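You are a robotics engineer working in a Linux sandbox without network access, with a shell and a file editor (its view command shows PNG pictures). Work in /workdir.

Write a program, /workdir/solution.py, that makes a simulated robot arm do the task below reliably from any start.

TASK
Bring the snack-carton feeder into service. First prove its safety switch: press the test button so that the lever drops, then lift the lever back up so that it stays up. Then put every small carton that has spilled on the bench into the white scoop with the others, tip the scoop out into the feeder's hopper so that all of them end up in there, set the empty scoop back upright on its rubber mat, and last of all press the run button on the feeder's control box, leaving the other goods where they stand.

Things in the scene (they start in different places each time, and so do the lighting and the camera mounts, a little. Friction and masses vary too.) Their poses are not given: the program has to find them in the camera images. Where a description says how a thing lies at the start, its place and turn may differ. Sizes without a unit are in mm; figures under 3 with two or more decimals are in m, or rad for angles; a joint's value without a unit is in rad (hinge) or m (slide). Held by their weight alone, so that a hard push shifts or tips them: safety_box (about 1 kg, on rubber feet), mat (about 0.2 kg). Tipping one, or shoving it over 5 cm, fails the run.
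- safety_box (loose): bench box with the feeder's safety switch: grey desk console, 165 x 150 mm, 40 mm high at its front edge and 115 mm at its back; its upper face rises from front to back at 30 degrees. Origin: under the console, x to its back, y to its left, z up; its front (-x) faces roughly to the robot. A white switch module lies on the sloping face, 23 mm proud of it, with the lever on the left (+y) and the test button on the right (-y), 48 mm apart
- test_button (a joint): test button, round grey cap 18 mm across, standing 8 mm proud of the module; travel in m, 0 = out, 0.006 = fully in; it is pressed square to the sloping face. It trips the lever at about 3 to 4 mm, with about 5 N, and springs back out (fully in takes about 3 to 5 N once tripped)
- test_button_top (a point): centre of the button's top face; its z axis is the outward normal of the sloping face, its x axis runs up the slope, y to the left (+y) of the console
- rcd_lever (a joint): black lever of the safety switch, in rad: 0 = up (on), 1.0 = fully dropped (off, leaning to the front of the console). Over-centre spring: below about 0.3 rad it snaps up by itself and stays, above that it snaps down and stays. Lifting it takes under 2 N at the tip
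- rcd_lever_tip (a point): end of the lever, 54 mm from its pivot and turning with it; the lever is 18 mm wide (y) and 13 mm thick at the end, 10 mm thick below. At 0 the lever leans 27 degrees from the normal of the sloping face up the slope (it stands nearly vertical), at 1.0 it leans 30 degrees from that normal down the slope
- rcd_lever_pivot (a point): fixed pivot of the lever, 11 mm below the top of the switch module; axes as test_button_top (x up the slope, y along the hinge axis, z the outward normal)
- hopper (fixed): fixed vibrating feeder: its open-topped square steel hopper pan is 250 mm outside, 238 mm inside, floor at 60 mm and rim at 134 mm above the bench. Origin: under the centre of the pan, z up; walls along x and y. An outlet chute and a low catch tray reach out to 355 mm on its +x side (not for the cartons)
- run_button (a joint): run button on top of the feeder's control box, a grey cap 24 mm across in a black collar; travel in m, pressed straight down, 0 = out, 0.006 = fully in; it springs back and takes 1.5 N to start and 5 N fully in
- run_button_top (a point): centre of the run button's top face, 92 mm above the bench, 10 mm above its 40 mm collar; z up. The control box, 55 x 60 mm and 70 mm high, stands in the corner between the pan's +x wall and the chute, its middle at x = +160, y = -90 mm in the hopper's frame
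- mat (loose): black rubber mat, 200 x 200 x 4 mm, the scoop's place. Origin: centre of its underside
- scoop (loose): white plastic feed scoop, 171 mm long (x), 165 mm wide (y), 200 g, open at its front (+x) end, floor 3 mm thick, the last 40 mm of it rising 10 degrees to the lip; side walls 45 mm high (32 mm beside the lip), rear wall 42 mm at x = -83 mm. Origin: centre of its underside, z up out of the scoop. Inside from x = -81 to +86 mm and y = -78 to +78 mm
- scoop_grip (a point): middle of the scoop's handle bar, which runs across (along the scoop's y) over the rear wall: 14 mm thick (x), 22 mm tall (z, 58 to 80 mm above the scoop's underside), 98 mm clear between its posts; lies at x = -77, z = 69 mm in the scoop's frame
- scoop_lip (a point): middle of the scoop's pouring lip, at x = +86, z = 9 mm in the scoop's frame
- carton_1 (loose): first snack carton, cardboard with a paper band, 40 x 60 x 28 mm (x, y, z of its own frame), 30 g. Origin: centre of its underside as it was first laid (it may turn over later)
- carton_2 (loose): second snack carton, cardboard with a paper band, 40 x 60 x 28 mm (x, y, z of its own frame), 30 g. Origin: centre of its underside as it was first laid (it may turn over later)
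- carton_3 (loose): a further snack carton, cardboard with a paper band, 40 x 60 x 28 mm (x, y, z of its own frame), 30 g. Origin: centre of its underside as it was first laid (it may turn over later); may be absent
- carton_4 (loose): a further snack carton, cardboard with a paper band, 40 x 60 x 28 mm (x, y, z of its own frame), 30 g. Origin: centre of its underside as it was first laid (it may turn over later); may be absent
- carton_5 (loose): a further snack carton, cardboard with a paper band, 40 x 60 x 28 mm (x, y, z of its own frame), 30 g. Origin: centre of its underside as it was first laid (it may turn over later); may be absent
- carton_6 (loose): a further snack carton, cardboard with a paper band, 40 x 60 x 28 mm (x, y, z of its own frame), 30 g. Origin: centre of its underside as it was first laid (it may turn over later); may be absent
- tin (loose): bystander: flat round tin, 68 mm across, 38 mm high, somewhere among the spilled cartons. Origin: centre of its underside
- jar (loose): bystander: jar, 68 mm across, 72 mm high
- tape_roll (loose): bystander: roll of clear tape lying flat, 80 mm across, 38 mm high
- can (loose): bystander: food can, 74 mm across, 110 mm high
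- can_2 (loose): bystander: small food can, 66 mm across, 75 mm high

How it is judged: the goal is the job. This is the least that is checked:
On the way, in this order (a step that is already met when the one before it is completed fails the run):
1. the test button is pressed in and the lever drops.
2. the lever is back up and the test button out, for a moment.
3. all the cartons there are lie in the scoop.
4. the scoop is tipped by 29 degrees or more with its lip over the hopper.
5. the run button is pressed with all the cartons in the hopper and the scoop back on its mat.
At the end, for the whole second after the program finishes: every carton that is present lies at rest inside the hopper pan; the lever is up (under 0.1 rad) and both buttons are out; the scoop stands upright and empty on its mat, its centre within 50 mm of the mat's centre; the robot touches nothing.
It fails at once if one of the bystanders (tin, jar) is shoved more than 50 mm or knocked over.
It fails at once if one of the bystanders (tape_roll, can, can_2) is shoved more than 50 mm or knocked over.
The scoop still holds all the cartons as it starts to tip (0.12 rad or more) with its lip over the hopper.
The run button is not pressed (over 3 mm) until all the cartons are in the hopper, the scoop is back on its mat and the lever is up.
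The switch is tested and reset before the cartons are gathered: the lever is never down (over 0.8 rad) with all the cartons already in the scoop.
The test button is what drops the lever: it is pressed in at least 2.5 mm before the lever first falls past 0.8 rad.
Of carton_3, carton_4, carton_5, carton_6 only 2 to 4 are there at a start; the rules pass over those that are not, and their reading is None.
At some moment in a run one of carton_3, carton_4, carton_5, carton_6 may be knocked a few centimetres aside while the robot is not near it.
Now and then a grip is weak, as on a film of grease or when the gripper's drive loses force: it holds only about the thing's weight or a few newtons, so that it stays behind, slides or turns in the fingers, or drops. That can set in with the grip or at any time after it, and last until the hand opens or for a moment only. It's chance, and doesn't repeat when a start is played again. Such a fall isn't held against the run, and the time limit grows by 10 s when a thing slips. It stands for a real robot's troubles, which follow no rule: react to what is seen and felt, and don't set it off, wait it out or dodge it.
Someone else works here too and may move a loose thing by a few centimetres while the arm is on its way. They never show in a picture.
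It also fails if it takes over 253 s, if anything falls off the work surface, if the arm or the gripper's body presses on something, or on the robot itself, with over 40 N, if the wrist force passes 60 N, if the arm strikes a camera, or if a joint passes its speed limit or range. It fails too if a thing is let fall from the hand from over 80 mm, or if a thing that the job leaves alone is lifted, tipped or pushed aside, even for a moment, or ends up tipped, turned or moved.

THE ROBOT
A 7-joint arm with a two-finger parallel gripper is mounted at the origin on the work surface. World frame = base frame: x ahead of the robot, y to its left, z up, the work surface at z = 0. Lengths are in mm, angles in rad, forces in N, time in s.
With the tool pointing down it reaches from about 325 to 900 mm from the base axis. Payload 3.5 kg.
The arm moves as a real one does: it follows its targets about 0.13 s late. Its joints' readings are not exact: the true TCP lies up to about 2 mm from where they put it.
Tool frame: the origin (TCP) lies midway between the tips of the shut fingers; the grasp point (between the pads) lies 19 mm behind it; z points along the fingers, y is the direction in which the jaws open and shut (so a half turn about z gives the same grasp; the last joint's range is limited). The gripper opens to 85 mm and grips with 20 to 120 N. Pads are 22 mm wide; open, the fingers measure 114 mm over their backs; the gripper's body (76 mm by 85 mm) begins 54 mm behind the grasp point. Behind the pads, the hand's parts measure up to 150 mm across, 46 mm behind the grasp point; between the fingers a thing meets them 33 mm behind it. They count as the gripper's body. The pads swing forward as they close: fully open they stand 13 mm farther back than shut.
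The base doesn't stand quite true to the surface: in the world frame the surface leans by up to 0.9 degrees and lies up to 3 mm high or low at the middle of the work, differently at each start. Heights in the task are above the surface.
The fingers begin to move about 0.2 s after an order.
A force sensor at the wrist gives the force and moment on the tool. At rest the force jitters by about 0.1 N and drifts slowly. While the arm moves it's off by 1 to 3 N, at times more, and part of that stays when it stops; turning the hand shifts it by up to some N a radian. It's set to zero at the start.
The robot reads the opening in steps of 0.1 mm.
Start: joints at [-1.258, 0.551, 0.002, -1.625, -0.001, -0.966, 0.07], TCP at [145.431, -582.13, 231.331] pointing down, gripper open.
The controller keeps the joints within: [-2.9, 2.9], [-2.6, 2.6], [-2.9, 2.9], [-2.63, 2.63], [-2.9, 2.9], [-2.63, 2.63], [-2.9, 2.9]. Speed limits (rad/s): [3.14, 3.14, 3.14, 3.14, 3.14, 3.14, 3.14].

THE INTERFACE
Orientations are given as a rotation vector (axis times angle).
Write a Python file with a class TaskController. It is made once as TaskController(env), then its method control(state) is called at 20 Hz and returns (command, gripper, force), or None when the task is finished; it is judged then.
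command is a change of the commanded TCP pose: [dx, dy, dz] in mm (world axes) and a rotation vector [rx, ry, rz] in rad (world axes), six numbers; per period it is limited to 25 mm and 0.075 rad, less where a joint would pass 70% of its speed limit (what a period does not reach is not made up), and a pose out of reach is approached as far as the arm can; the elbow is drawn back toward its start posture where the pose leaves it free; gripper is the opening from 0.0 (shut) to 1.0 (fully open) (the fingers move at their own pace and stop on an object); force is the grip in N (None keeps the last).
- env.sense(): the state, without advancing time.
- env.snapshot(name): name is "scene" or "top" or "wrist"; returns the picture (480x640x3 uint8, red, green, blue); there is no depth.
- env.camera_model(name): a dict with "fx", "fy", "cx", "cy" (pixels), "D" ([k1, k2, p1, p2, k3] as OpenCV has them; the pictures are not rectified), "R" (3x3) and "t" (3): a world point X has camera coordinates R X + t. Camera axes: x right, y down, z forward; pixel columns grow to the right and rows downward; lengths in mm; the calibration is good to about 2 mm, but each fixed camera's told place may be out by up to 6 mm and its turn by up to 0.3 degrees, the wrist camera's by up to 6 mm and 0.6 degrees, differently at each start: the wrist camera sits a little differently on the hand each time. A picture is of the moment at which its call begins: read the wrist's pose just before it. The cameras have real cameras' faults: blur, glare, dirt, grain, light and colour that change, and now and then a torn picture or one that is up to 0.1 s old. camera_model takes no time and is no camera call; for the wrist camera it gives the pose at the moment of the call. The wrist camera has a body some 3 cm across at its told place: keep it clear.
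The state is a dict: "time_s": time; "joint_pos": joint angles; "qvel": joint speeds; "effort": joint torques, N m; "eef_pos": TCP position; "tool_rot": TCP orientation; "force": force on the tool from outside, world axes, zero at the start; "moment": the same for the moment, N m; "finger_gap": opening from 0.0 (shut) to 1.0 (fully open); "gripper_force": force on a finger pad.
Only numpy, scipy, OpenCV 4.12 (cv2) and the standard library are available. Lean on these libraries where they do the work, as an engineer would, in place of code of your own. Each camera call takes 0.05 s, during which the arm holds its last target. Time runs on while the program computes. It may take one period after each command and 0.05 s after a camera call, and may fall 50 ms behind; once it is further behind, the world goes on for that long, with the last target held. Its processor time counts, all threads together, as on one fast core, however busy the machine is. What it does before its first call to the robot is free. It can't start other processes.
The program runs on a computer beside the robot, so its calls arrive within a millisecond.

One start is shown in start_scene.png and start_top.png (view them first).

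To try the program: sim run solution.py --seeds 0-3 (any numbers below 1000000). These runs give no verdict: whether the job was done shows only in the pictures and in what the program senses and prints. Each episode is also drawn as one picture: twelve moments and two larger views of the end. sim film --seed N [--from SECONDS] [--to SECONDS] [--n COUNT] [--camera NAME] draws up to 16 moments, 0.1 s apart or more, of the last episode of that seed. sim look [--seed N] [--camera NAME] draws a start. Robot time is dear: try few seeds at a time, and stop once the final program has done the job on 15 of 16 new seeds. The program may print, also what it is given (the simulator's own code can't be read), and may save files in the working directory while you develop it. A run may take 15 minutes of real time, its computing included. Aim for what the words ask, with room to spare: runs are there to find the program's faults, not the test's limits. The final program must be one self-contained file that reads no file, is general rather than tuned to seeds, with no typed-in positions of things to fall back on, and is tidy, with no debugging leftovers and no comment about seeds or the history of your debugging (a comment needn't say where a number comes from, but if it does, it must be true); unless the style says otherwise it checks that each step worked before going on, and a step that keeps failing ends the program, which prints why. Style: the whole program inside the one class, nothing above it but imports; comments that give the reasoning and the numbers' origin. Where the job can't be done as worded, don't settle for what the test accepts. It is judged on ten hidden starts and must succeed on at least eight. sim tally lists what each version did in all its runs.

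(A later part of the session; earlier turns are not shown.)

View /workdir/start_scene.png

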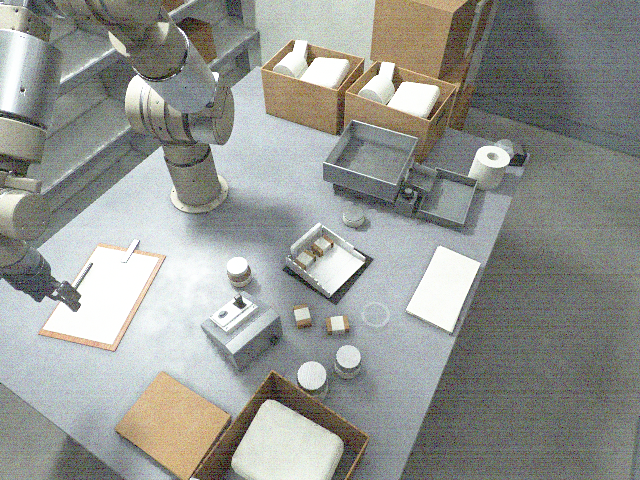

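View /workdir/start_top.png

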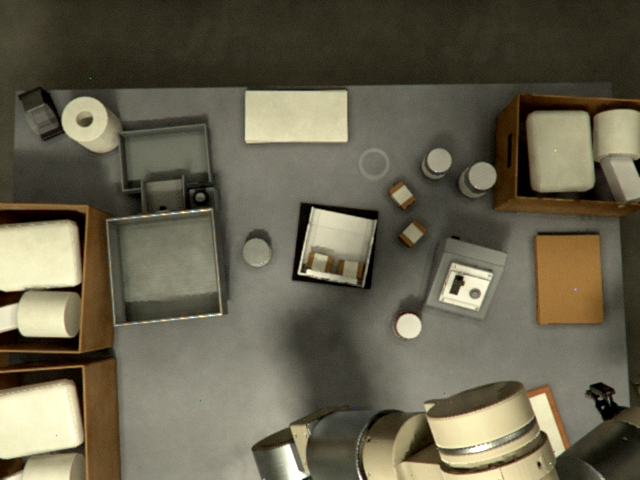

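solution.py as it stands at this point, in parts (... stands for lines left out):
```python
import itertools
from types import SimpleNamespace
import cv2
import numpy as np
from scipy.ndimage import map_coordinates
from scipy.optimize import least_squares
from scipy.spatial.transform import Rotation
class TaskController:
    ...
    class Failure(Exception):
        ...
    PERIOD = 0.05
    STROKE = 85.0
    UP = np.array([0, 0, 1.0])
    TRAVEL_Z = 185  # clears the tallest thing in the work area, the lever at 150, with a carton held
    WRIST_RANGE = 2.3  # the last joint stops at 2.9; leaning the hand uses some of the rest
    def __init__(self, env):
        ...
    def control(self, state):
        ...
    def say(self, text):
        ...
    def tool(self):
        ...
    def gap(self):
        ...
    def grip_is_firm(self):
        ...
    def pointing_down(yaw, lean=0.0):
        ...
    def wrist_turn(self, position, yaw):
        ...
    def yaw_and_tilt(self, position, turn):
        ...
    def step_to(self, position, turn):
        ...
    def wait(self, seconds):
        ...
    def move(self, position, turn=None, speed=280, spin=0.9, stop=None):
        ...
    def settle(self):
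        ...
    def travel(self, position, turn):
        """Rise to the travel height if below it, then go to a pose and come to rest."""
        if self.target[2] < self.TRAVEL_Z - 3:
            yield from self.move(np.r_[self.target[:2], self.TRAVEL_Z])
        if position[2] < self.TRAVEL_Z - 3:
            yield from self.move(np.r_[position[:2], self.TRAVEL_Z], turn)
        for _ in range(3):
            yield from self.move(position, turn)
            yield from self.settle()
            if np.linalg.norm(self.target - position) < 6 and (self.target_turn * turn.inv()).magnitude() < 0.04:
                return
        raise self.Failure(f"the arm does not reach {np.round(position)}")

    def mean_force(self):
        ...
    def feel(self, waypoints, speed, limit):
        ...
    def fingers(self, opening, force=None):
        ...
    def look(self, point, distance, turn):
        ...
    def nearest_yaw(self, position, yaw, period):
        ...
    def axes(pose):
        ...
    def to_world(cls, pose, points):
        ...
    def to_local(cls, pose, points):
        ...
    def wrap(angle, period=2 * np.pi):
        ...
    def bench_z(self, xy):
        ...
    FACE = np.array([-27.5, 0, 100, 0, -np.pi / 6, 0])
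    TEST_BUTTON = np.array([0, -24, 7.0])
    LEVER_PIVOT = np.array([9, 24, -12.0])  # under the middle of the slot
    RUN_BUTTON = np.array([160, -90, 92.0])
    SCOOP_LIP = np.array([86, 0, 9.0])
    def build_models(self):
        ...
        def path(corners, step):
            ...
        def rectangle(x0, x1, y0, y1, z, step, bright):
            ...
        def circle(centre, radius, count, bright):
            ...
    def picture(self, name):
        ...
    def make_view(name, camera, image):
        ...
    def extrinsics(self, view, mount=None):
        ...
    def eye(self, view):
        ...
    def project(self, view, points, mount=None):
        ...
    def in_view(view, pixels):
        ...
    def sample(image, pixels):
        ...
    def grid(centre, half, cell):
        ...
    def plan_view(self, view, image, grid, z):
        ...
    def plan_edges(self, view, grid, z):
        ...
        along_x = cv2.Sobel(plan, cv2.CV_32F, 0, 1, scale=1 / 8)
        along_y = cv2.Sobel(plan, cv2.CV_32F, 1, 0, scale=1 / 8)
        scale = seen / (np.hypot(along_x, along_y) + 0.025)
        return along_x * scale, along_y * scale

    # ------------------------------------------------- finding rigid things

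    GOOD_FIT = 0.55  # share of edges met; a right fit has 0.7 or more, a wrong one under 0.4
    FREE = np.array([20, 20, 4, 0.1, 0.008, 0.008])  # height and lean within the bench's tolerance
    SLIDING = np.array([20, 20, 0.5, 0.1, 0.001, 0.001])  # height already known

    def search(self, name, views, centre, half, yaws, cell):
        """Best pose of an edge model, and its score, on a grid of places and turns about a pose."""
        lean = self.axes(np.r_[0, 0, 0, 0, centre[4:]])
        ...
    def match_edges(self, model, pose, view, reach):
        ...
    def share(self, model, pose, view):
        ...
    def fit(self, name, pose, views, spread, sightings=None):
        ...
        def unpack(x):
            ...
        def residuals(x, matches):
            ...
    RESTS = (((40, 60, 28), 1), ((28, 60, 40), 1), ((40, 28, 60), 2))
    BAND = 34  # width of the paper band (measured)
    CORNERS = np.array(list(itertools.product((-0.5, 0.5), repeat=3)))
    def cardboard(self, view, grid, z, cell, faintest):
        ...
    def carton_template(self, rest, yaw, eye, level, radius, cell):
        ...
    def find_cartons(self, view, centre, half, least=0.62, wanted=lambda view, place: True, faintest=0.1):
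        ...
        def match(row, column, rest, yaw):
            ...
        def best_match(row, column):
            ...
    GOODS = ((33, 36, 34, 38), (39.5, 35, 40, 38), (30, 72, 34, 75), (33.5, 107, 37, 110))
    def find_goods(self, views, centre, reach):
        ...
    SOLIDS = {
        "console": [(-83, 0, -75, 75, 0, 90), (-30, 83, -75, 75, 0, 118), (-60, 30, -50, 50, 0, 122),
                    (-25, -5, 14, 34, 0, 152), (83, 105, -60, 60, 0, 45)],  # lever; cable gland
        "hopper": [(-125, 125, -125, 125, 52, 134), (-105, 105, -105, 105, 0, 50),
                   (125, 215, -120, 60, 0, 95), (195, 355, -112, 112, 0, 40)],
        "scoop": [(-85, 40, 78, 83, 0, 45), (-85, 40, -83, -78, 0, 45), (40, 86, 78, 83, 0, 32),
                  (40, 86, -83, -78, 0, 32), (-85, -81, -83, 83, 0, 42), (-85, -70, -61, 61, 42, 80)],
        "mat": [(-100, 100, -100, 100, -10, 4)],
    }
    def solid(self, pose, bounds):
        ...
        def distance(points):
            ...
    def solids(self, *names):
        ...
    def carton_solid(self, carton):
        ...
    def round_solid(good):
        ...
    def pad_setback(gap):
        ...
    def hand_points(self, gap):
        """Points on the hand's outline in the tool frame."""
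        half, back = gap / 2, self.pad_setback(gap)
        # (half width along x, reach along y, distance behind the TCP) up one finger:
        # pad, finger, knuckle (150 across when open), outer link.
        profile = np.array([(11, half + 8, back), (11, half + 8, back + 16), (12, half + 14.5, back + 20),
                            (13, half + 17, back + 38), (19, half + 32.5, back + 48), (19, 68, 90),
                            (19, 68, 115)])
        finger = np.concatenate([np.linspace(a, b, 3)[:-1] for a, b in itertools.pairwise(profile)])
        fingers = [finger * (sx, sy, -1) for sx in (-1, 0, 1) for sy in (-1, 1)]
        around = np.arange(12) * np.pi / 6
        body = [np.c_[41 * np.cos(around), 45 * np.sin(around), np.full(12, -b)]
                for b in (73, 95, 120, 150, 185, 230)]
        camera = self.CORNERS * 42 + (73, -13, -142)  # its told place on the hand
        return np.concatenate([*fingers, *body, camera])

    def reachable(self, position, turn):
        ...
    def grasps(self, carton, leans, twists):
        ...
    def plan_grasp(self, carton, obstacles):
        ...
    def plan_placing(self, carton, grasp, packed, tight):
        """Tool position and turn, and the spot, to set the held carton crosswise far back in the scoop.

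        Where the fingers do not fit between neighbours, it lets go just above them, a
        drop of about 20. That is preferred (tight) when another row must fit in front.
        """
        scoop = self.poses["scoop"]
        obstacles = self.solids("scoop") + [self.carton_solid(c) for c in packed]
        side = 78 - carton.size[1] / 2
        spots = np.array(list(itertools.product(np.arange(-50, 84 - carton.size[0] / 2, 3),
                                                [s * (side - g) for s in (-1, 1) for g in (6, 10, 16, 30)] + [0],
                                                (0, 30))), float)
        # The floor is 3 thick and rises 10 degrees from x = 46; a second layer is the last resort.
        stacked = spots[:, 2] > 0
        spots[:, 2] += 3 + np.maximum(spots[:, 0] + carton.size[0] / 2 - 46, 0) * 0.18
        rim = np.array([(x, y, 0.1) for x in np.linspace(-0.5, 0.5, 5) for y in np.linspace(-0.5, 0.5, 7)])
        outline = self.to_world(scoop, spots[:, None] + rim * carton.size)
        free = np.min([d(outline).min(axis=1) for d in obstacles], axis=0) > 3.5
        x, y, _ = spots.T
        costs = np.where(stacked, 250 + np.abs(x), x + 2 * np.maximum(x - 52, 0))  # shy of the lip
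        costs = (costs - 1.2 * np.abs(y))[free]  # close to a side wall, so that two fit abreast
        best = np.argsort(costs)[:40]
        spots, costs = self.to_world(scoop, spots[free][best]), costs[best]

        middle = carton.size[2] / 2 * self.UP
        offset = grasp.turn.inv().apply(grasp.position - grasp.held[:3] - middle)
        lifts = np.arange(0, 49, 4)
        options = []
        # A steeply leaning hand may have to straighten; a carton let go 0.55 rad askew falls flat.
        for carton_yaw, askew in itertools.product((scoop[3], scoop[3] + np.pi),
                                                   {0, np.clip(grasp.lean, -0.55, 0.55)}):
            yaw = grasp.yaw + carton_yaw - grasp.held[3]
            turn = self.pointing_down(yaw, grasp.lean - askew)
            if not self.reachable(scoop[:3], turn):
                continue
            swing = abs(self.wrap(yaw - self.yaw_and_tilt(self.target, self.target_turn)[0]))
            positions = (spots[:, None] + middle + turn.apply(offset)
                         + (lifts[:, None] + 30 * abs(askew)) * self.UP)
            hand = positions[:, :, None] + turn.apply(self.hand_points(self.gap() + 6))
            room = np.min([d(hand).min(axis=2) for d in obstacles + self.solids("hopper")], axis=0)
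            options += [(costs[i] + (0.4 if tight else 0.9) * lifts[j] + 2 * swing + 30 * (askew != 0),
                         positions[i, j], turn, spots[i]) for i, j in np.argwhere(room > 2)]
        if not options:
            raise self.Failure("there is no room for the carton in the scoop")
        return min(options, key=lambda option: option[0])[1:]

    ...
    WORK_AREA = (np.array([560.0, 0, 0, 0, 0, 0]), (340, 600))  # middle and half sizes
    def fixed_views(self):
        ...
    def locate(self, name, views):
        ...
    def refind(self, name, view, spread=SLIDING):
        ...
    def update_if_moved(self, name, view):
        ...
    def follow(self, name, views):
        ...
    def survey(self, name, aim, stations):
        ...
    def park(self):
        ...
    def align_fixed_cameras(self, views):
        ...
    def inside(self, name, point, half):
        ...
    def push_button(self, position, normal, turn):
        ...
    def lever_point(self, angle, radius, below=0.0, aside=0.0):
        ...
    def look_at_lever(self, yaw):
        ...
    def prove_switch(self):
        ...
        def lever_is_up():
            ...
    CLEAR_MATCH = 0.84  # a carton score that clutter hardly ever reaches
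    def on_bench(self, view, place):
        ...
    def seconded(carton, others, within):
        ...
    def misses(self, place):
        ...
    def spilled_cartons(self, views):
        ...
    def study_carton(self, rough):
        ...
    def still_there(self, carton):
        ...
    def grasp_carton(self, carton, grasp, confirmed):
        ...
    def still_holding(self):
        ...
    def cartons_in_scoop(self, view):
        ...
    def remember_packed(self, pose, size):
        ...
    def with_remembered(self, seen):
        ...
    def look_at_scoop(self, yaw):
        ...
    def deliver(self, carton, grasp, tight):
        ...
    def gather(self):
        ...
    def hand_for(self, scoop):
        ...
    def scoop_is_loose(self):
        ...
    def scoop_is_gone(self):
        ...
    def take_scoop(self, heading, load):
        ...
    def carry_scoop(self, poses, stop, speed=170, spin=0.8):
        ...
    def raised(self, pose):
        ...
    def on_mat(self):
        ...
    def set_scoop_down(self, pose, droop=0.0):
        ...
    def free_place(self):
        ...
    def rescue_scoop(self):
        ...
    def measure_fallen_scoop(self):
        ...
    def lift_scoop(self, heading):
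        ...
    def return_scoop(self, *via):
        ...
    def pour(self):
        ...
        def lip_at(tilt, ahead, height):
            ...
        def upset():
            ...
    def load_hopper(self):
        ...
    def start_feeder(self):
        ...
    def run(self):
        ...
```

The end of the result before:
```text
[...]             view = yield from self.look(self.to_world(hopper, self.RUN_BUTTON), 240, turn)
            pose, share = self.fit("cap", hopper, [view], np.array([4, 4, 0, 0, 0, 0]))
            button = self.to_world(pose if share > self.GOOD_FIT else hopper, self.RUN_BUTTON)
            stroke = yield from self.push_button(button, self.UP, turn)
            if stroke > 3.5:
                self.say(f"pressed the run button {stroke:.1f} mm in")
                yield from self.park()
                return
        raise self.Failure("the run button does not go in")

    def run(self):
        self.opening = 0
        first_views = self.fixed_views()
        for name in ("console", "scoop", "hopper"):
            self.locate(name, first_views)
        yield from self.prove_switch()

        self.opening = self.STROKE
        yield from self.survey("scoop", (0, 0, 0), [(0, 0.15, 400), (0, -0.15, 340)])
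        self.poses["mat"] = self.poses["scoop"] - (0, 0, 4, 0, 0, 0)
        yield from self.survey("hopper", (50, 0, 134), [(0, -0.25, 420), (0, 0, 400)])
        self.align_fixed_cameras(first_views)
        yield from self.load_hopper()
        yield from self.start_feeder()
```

```bash
cd /workdir && grep -n "GOOD_FIT =" -B2 -A2 src/*.py; sed -n 1,40p src/4plan.py; cat ed.py
```

```text
src/3vision.py-163-    # ------------------------------------------------- finding rigid things
src/3vision.py-164-
src/3vision.py:165:    GOOD_FIT = 0.55  # share of edges met; a right fit has 0.7 or more, a wrong one under 0.4
src/3vision.py-166-    FREE = np.array([20, 20, 4, 0.1, 0.008, 0.008])  # height and lean within the bench's tolerance
src/3vision.py-167-    SLIDING = np.array([20, 20, 0.5, 0.1, 0.001, 0.001])  # height already known
    # ------------------------------------------------------------ clearances

    # Solids as (x0, x1, y0, y1, z0, z1) in each thing's frame.
    SOLIDS = {
        "console": [(-83, 0, -75, 75, 0, 90), (-30, 83, -75, 75, 0, 118), (-60, 30, -50, 50, 0, 122),
                    (-25, -5, 14, 34, 0, 152), (83, 105, -60, 60, 0, 45)],  # lever; cable gland
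        "hopper": [(-125, 125, -125, 125, 52, 134), (-105, 105, -105, 105, 0, 50),
                   (125, 215, -120, 60, 0, 95), (195, 355, -112, 112, 0, 40)],
        "scoop": [(-85, 40, 78, 83, 0, 45), (-85, 40, -83, -78, 0, 45), (40, 86, 78, 83, 0, 32),
                  (40, 86, -83, -78, 0, 32), (-85, -81, -83, 83, 0, 42), (-85, -70, -61, 61, 42, 80)],
        "mat": [(-100, 100, -100, 100, -10, 4)],
    }

    def solid(self, pose, bounds):
        """Distance from world points to a box."""
        low, high = np.reshape(bounds, (3, 2)).T

        def distance(points):
            beyond = np.abs(self.to_local(pose, points) - (low + high) / 2) - (high - low) / 2
            return np.linalg.norm(np.maximum(beyond, 0), axis=-1) + np.minimum(beyond.max(axis=-1), 0)
        return distance

    def solids(self, *names):
        return [self.solid(self.poses[name], bounds) for name in names for bounds in self.SOLIDS[name]]

    def carton_solid(self, carton):
        x, y, z = carton.size
        return self.solid(carton.pose, (-x / 2, x / 2, -y / 2, y / 2, -50, z))

    @staticmethod
    def round_solid(good):
        x, y, radius, top, _ = good
        return lambda p: np.maximum(np.hypot(p[..., 0] - x, p[..., 1] - y) - radius, p[..., 2] - top)

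    @staticmethod
    def pad_setback(gap):
        """How far the fingertips stand behind the TCP: they swing on an arc, 13 when fully open."""
        return 13 * (gap / 85) ** 2

    def hand_points(self, gap):
def rep(f,*pairs):
    s=open(f).read()
    for a,b in zip(pairs[::2],pairs[1::2]):
        assert s.count(a)==1,(s.count(a),a); s=s.replace(a,b)
    open(f,'w').write(s)
```

```bash
cd /workdir && python3 - <<'E'
from ed import rep
rep('src/3vision.py','a right fit has 0.7 or more, a wrong one under 0.4','a right fit has about 0.7 or more, a wrong one under 0.4')
rep('src/4plan.py',"in each thing's frame.\n","in each thing's frame. What the task\n    # description does not give is a generous estimate from pictures.\n",
"pad, finger, knuckle (150 across when open), outer link.","pad, finger, knuckle (150 across when open), outer link; estimated between the given sizes.",
"""        spots = np.array(list(itertools.product(np.arange(-50, 84 - carton.size[0] / 2, 3),
                                                [s * (side - g) for s in (-1, 1) for g in (6, 10, 16, 30)] + [0],
                                                (0, 30))), float)
""","""        rows = np.arange(-50, 84 - carton.size[0] / 2, 3)
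        columns = [sign * (side - gap) for sign in (-1, 1) for gap in (6, 10, 16, 30)] + [0]
        spots = np.array(list(itertools.product(rows, columns, (0, 30))), float)
""")
rep('src/4plan.py',"is a generous estimate from pictures","is estimated from pictures")
rep('src/1motion.py',"""            if np.linalg.norm(self.target - position) < 6 and (self.target_turn * turn.inv()).magnitude() < 0.04:
""","""            askew = (self.target_turn * turn.inv()).magnitude()
            if np.linalg.norm(self.target - position) < 6 and askew < 0.04:
""")
E
cat src/*.py > solution.py; python3 -m py_compile solution.py; md5sum solution.py; mkdir -p final; time sim run solution.py --seeds 100-103 2>&1 | tee final/100.txt
```

```text
10171b10af76414249d25b198fd48b7d  solution.py
seed 100: ran (162.59 s, 15.19 s of it while the program computed)
  peaks (forces smoothed over 0.04 s; joint_speed as a share of its limit): {'wrist_N': 12.2, 'joint_speed': 0.48}; upsets: ['carton_6 knocked at 7.3 s']
  printed:
     20.5 s: the test button dropped the lever
     27.2 s: the lever is back up
     56.2 s: put a carton in the scoop
     76.7 s: put a carton in the scoop
     95.2 s: put a carton in the scoop
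    113.7 s: put a carton in the scoop
    130.0 s: lifted the scoop, in which 6 cartons show
    135.8 s: tipped the scoop out
    150.0 s: bench and scoop are clear, and 5 cartons show in the hopper
    158.6 s: pressed the run button 6.3 mm in
seed 101: ran (164.95 s, 14.3 s of it while the program computed)
  peaks (forces smoothed over 0.04 s; joint_speed as a share of its limit): {'wrist_N': 11.59, 'joint_speed': 0.51}; upsets: ['carton_3 knocked at 27.4 s']
  printed:
     19.8 s: the test button dropped the lever
     26.6 s: the lever is back up
     58.0 s: put a carton in the scoop
     77.2 s: put a carton in the scoop
     95.2 s: put a carton in the scoop
    115.9 s: put a carton in the scoop
    132.4 s: lifted the scoop, in which 6 cartons show
    138.1 s: tipped the scoop out
    153.5 s: bench and scoop are clear, and 5 cartons show in the hopper
    161.0 s: pressed the run button 6.3 mm in
seed 102: ran (166.64 s, 14.29 s of it while the program computed)
  peaks (forces smoothed over 0.04 s; joint_speed as a share of its limit): {'wrist_N': 12.54, 'joint_speed': 0.54}; upsets: ['carton_5 knocked at 9.7 s', 'carton_3 was moved 26 mm at 53.5 s']
  printed:
     20.3 s: the test button dropped the lever
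     27.0 s: the lever is back up
     56.9 s: put a carton in the scoop
     79.1 s: put a carton in the scoop
     97.9 s: put a carton in the scoop
    119.2 s: put a carton in the scoop
    134.7 s: lifted the scoop, in which 5 cartons show
    140.4 s: tipped the scoop out
    154.0 s: bench and scoop are clear, and 5 cartons show in the hopper
    162.7 s: pressed the run button 6.5 mm in
seed 103: ran (140.02 s, 11.97 s of it while the program computed)
  peaks (forces smoothed over 0.04 s; joint_speed as a share of its limit): {'wrist_N': 14.5, 'joint_speed': 0.55}; upsets: ['carton_3 was moved 18 mm at 12.3 s', 'carton_4 knocked at 21.0 s']
  printed:
     20.1 s: the test button dropped the lever
     26.9 s: the lever is back up
     51.6 s: no firm grip on the carton
     71.5 s: put a carton in the scoop
     91.6 s: put a carton in the scoop
    107.5 s: lifted the scoop, in which 4 cartons show
    112.9 s: tipped the scoop out
    127.1 s: bench and scoop are clear, and 4 cartons show in the hopper
    136.1 s: pressed the run button 6.2 mm in
seed 100 drawn, picture: /workdir/pics/film_44_100.png
seed 101 drawn, picture: /workdir/pics/film_44_101.png
seed 102 drawn, picture: /workdir/pics/film_44_102.png
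seed 103 drawn, picture: /workdir/pics/film_44_103.png
4 run

real	4m12.317s
user	0m0.039s
sys	0m0.008s
```

View /workdir/pics/film_44_100.png

View /workdir/pics/film_44_101.png

View /workdir/pics/film_44_102.png

View /workdir/pics/film_44_103.png

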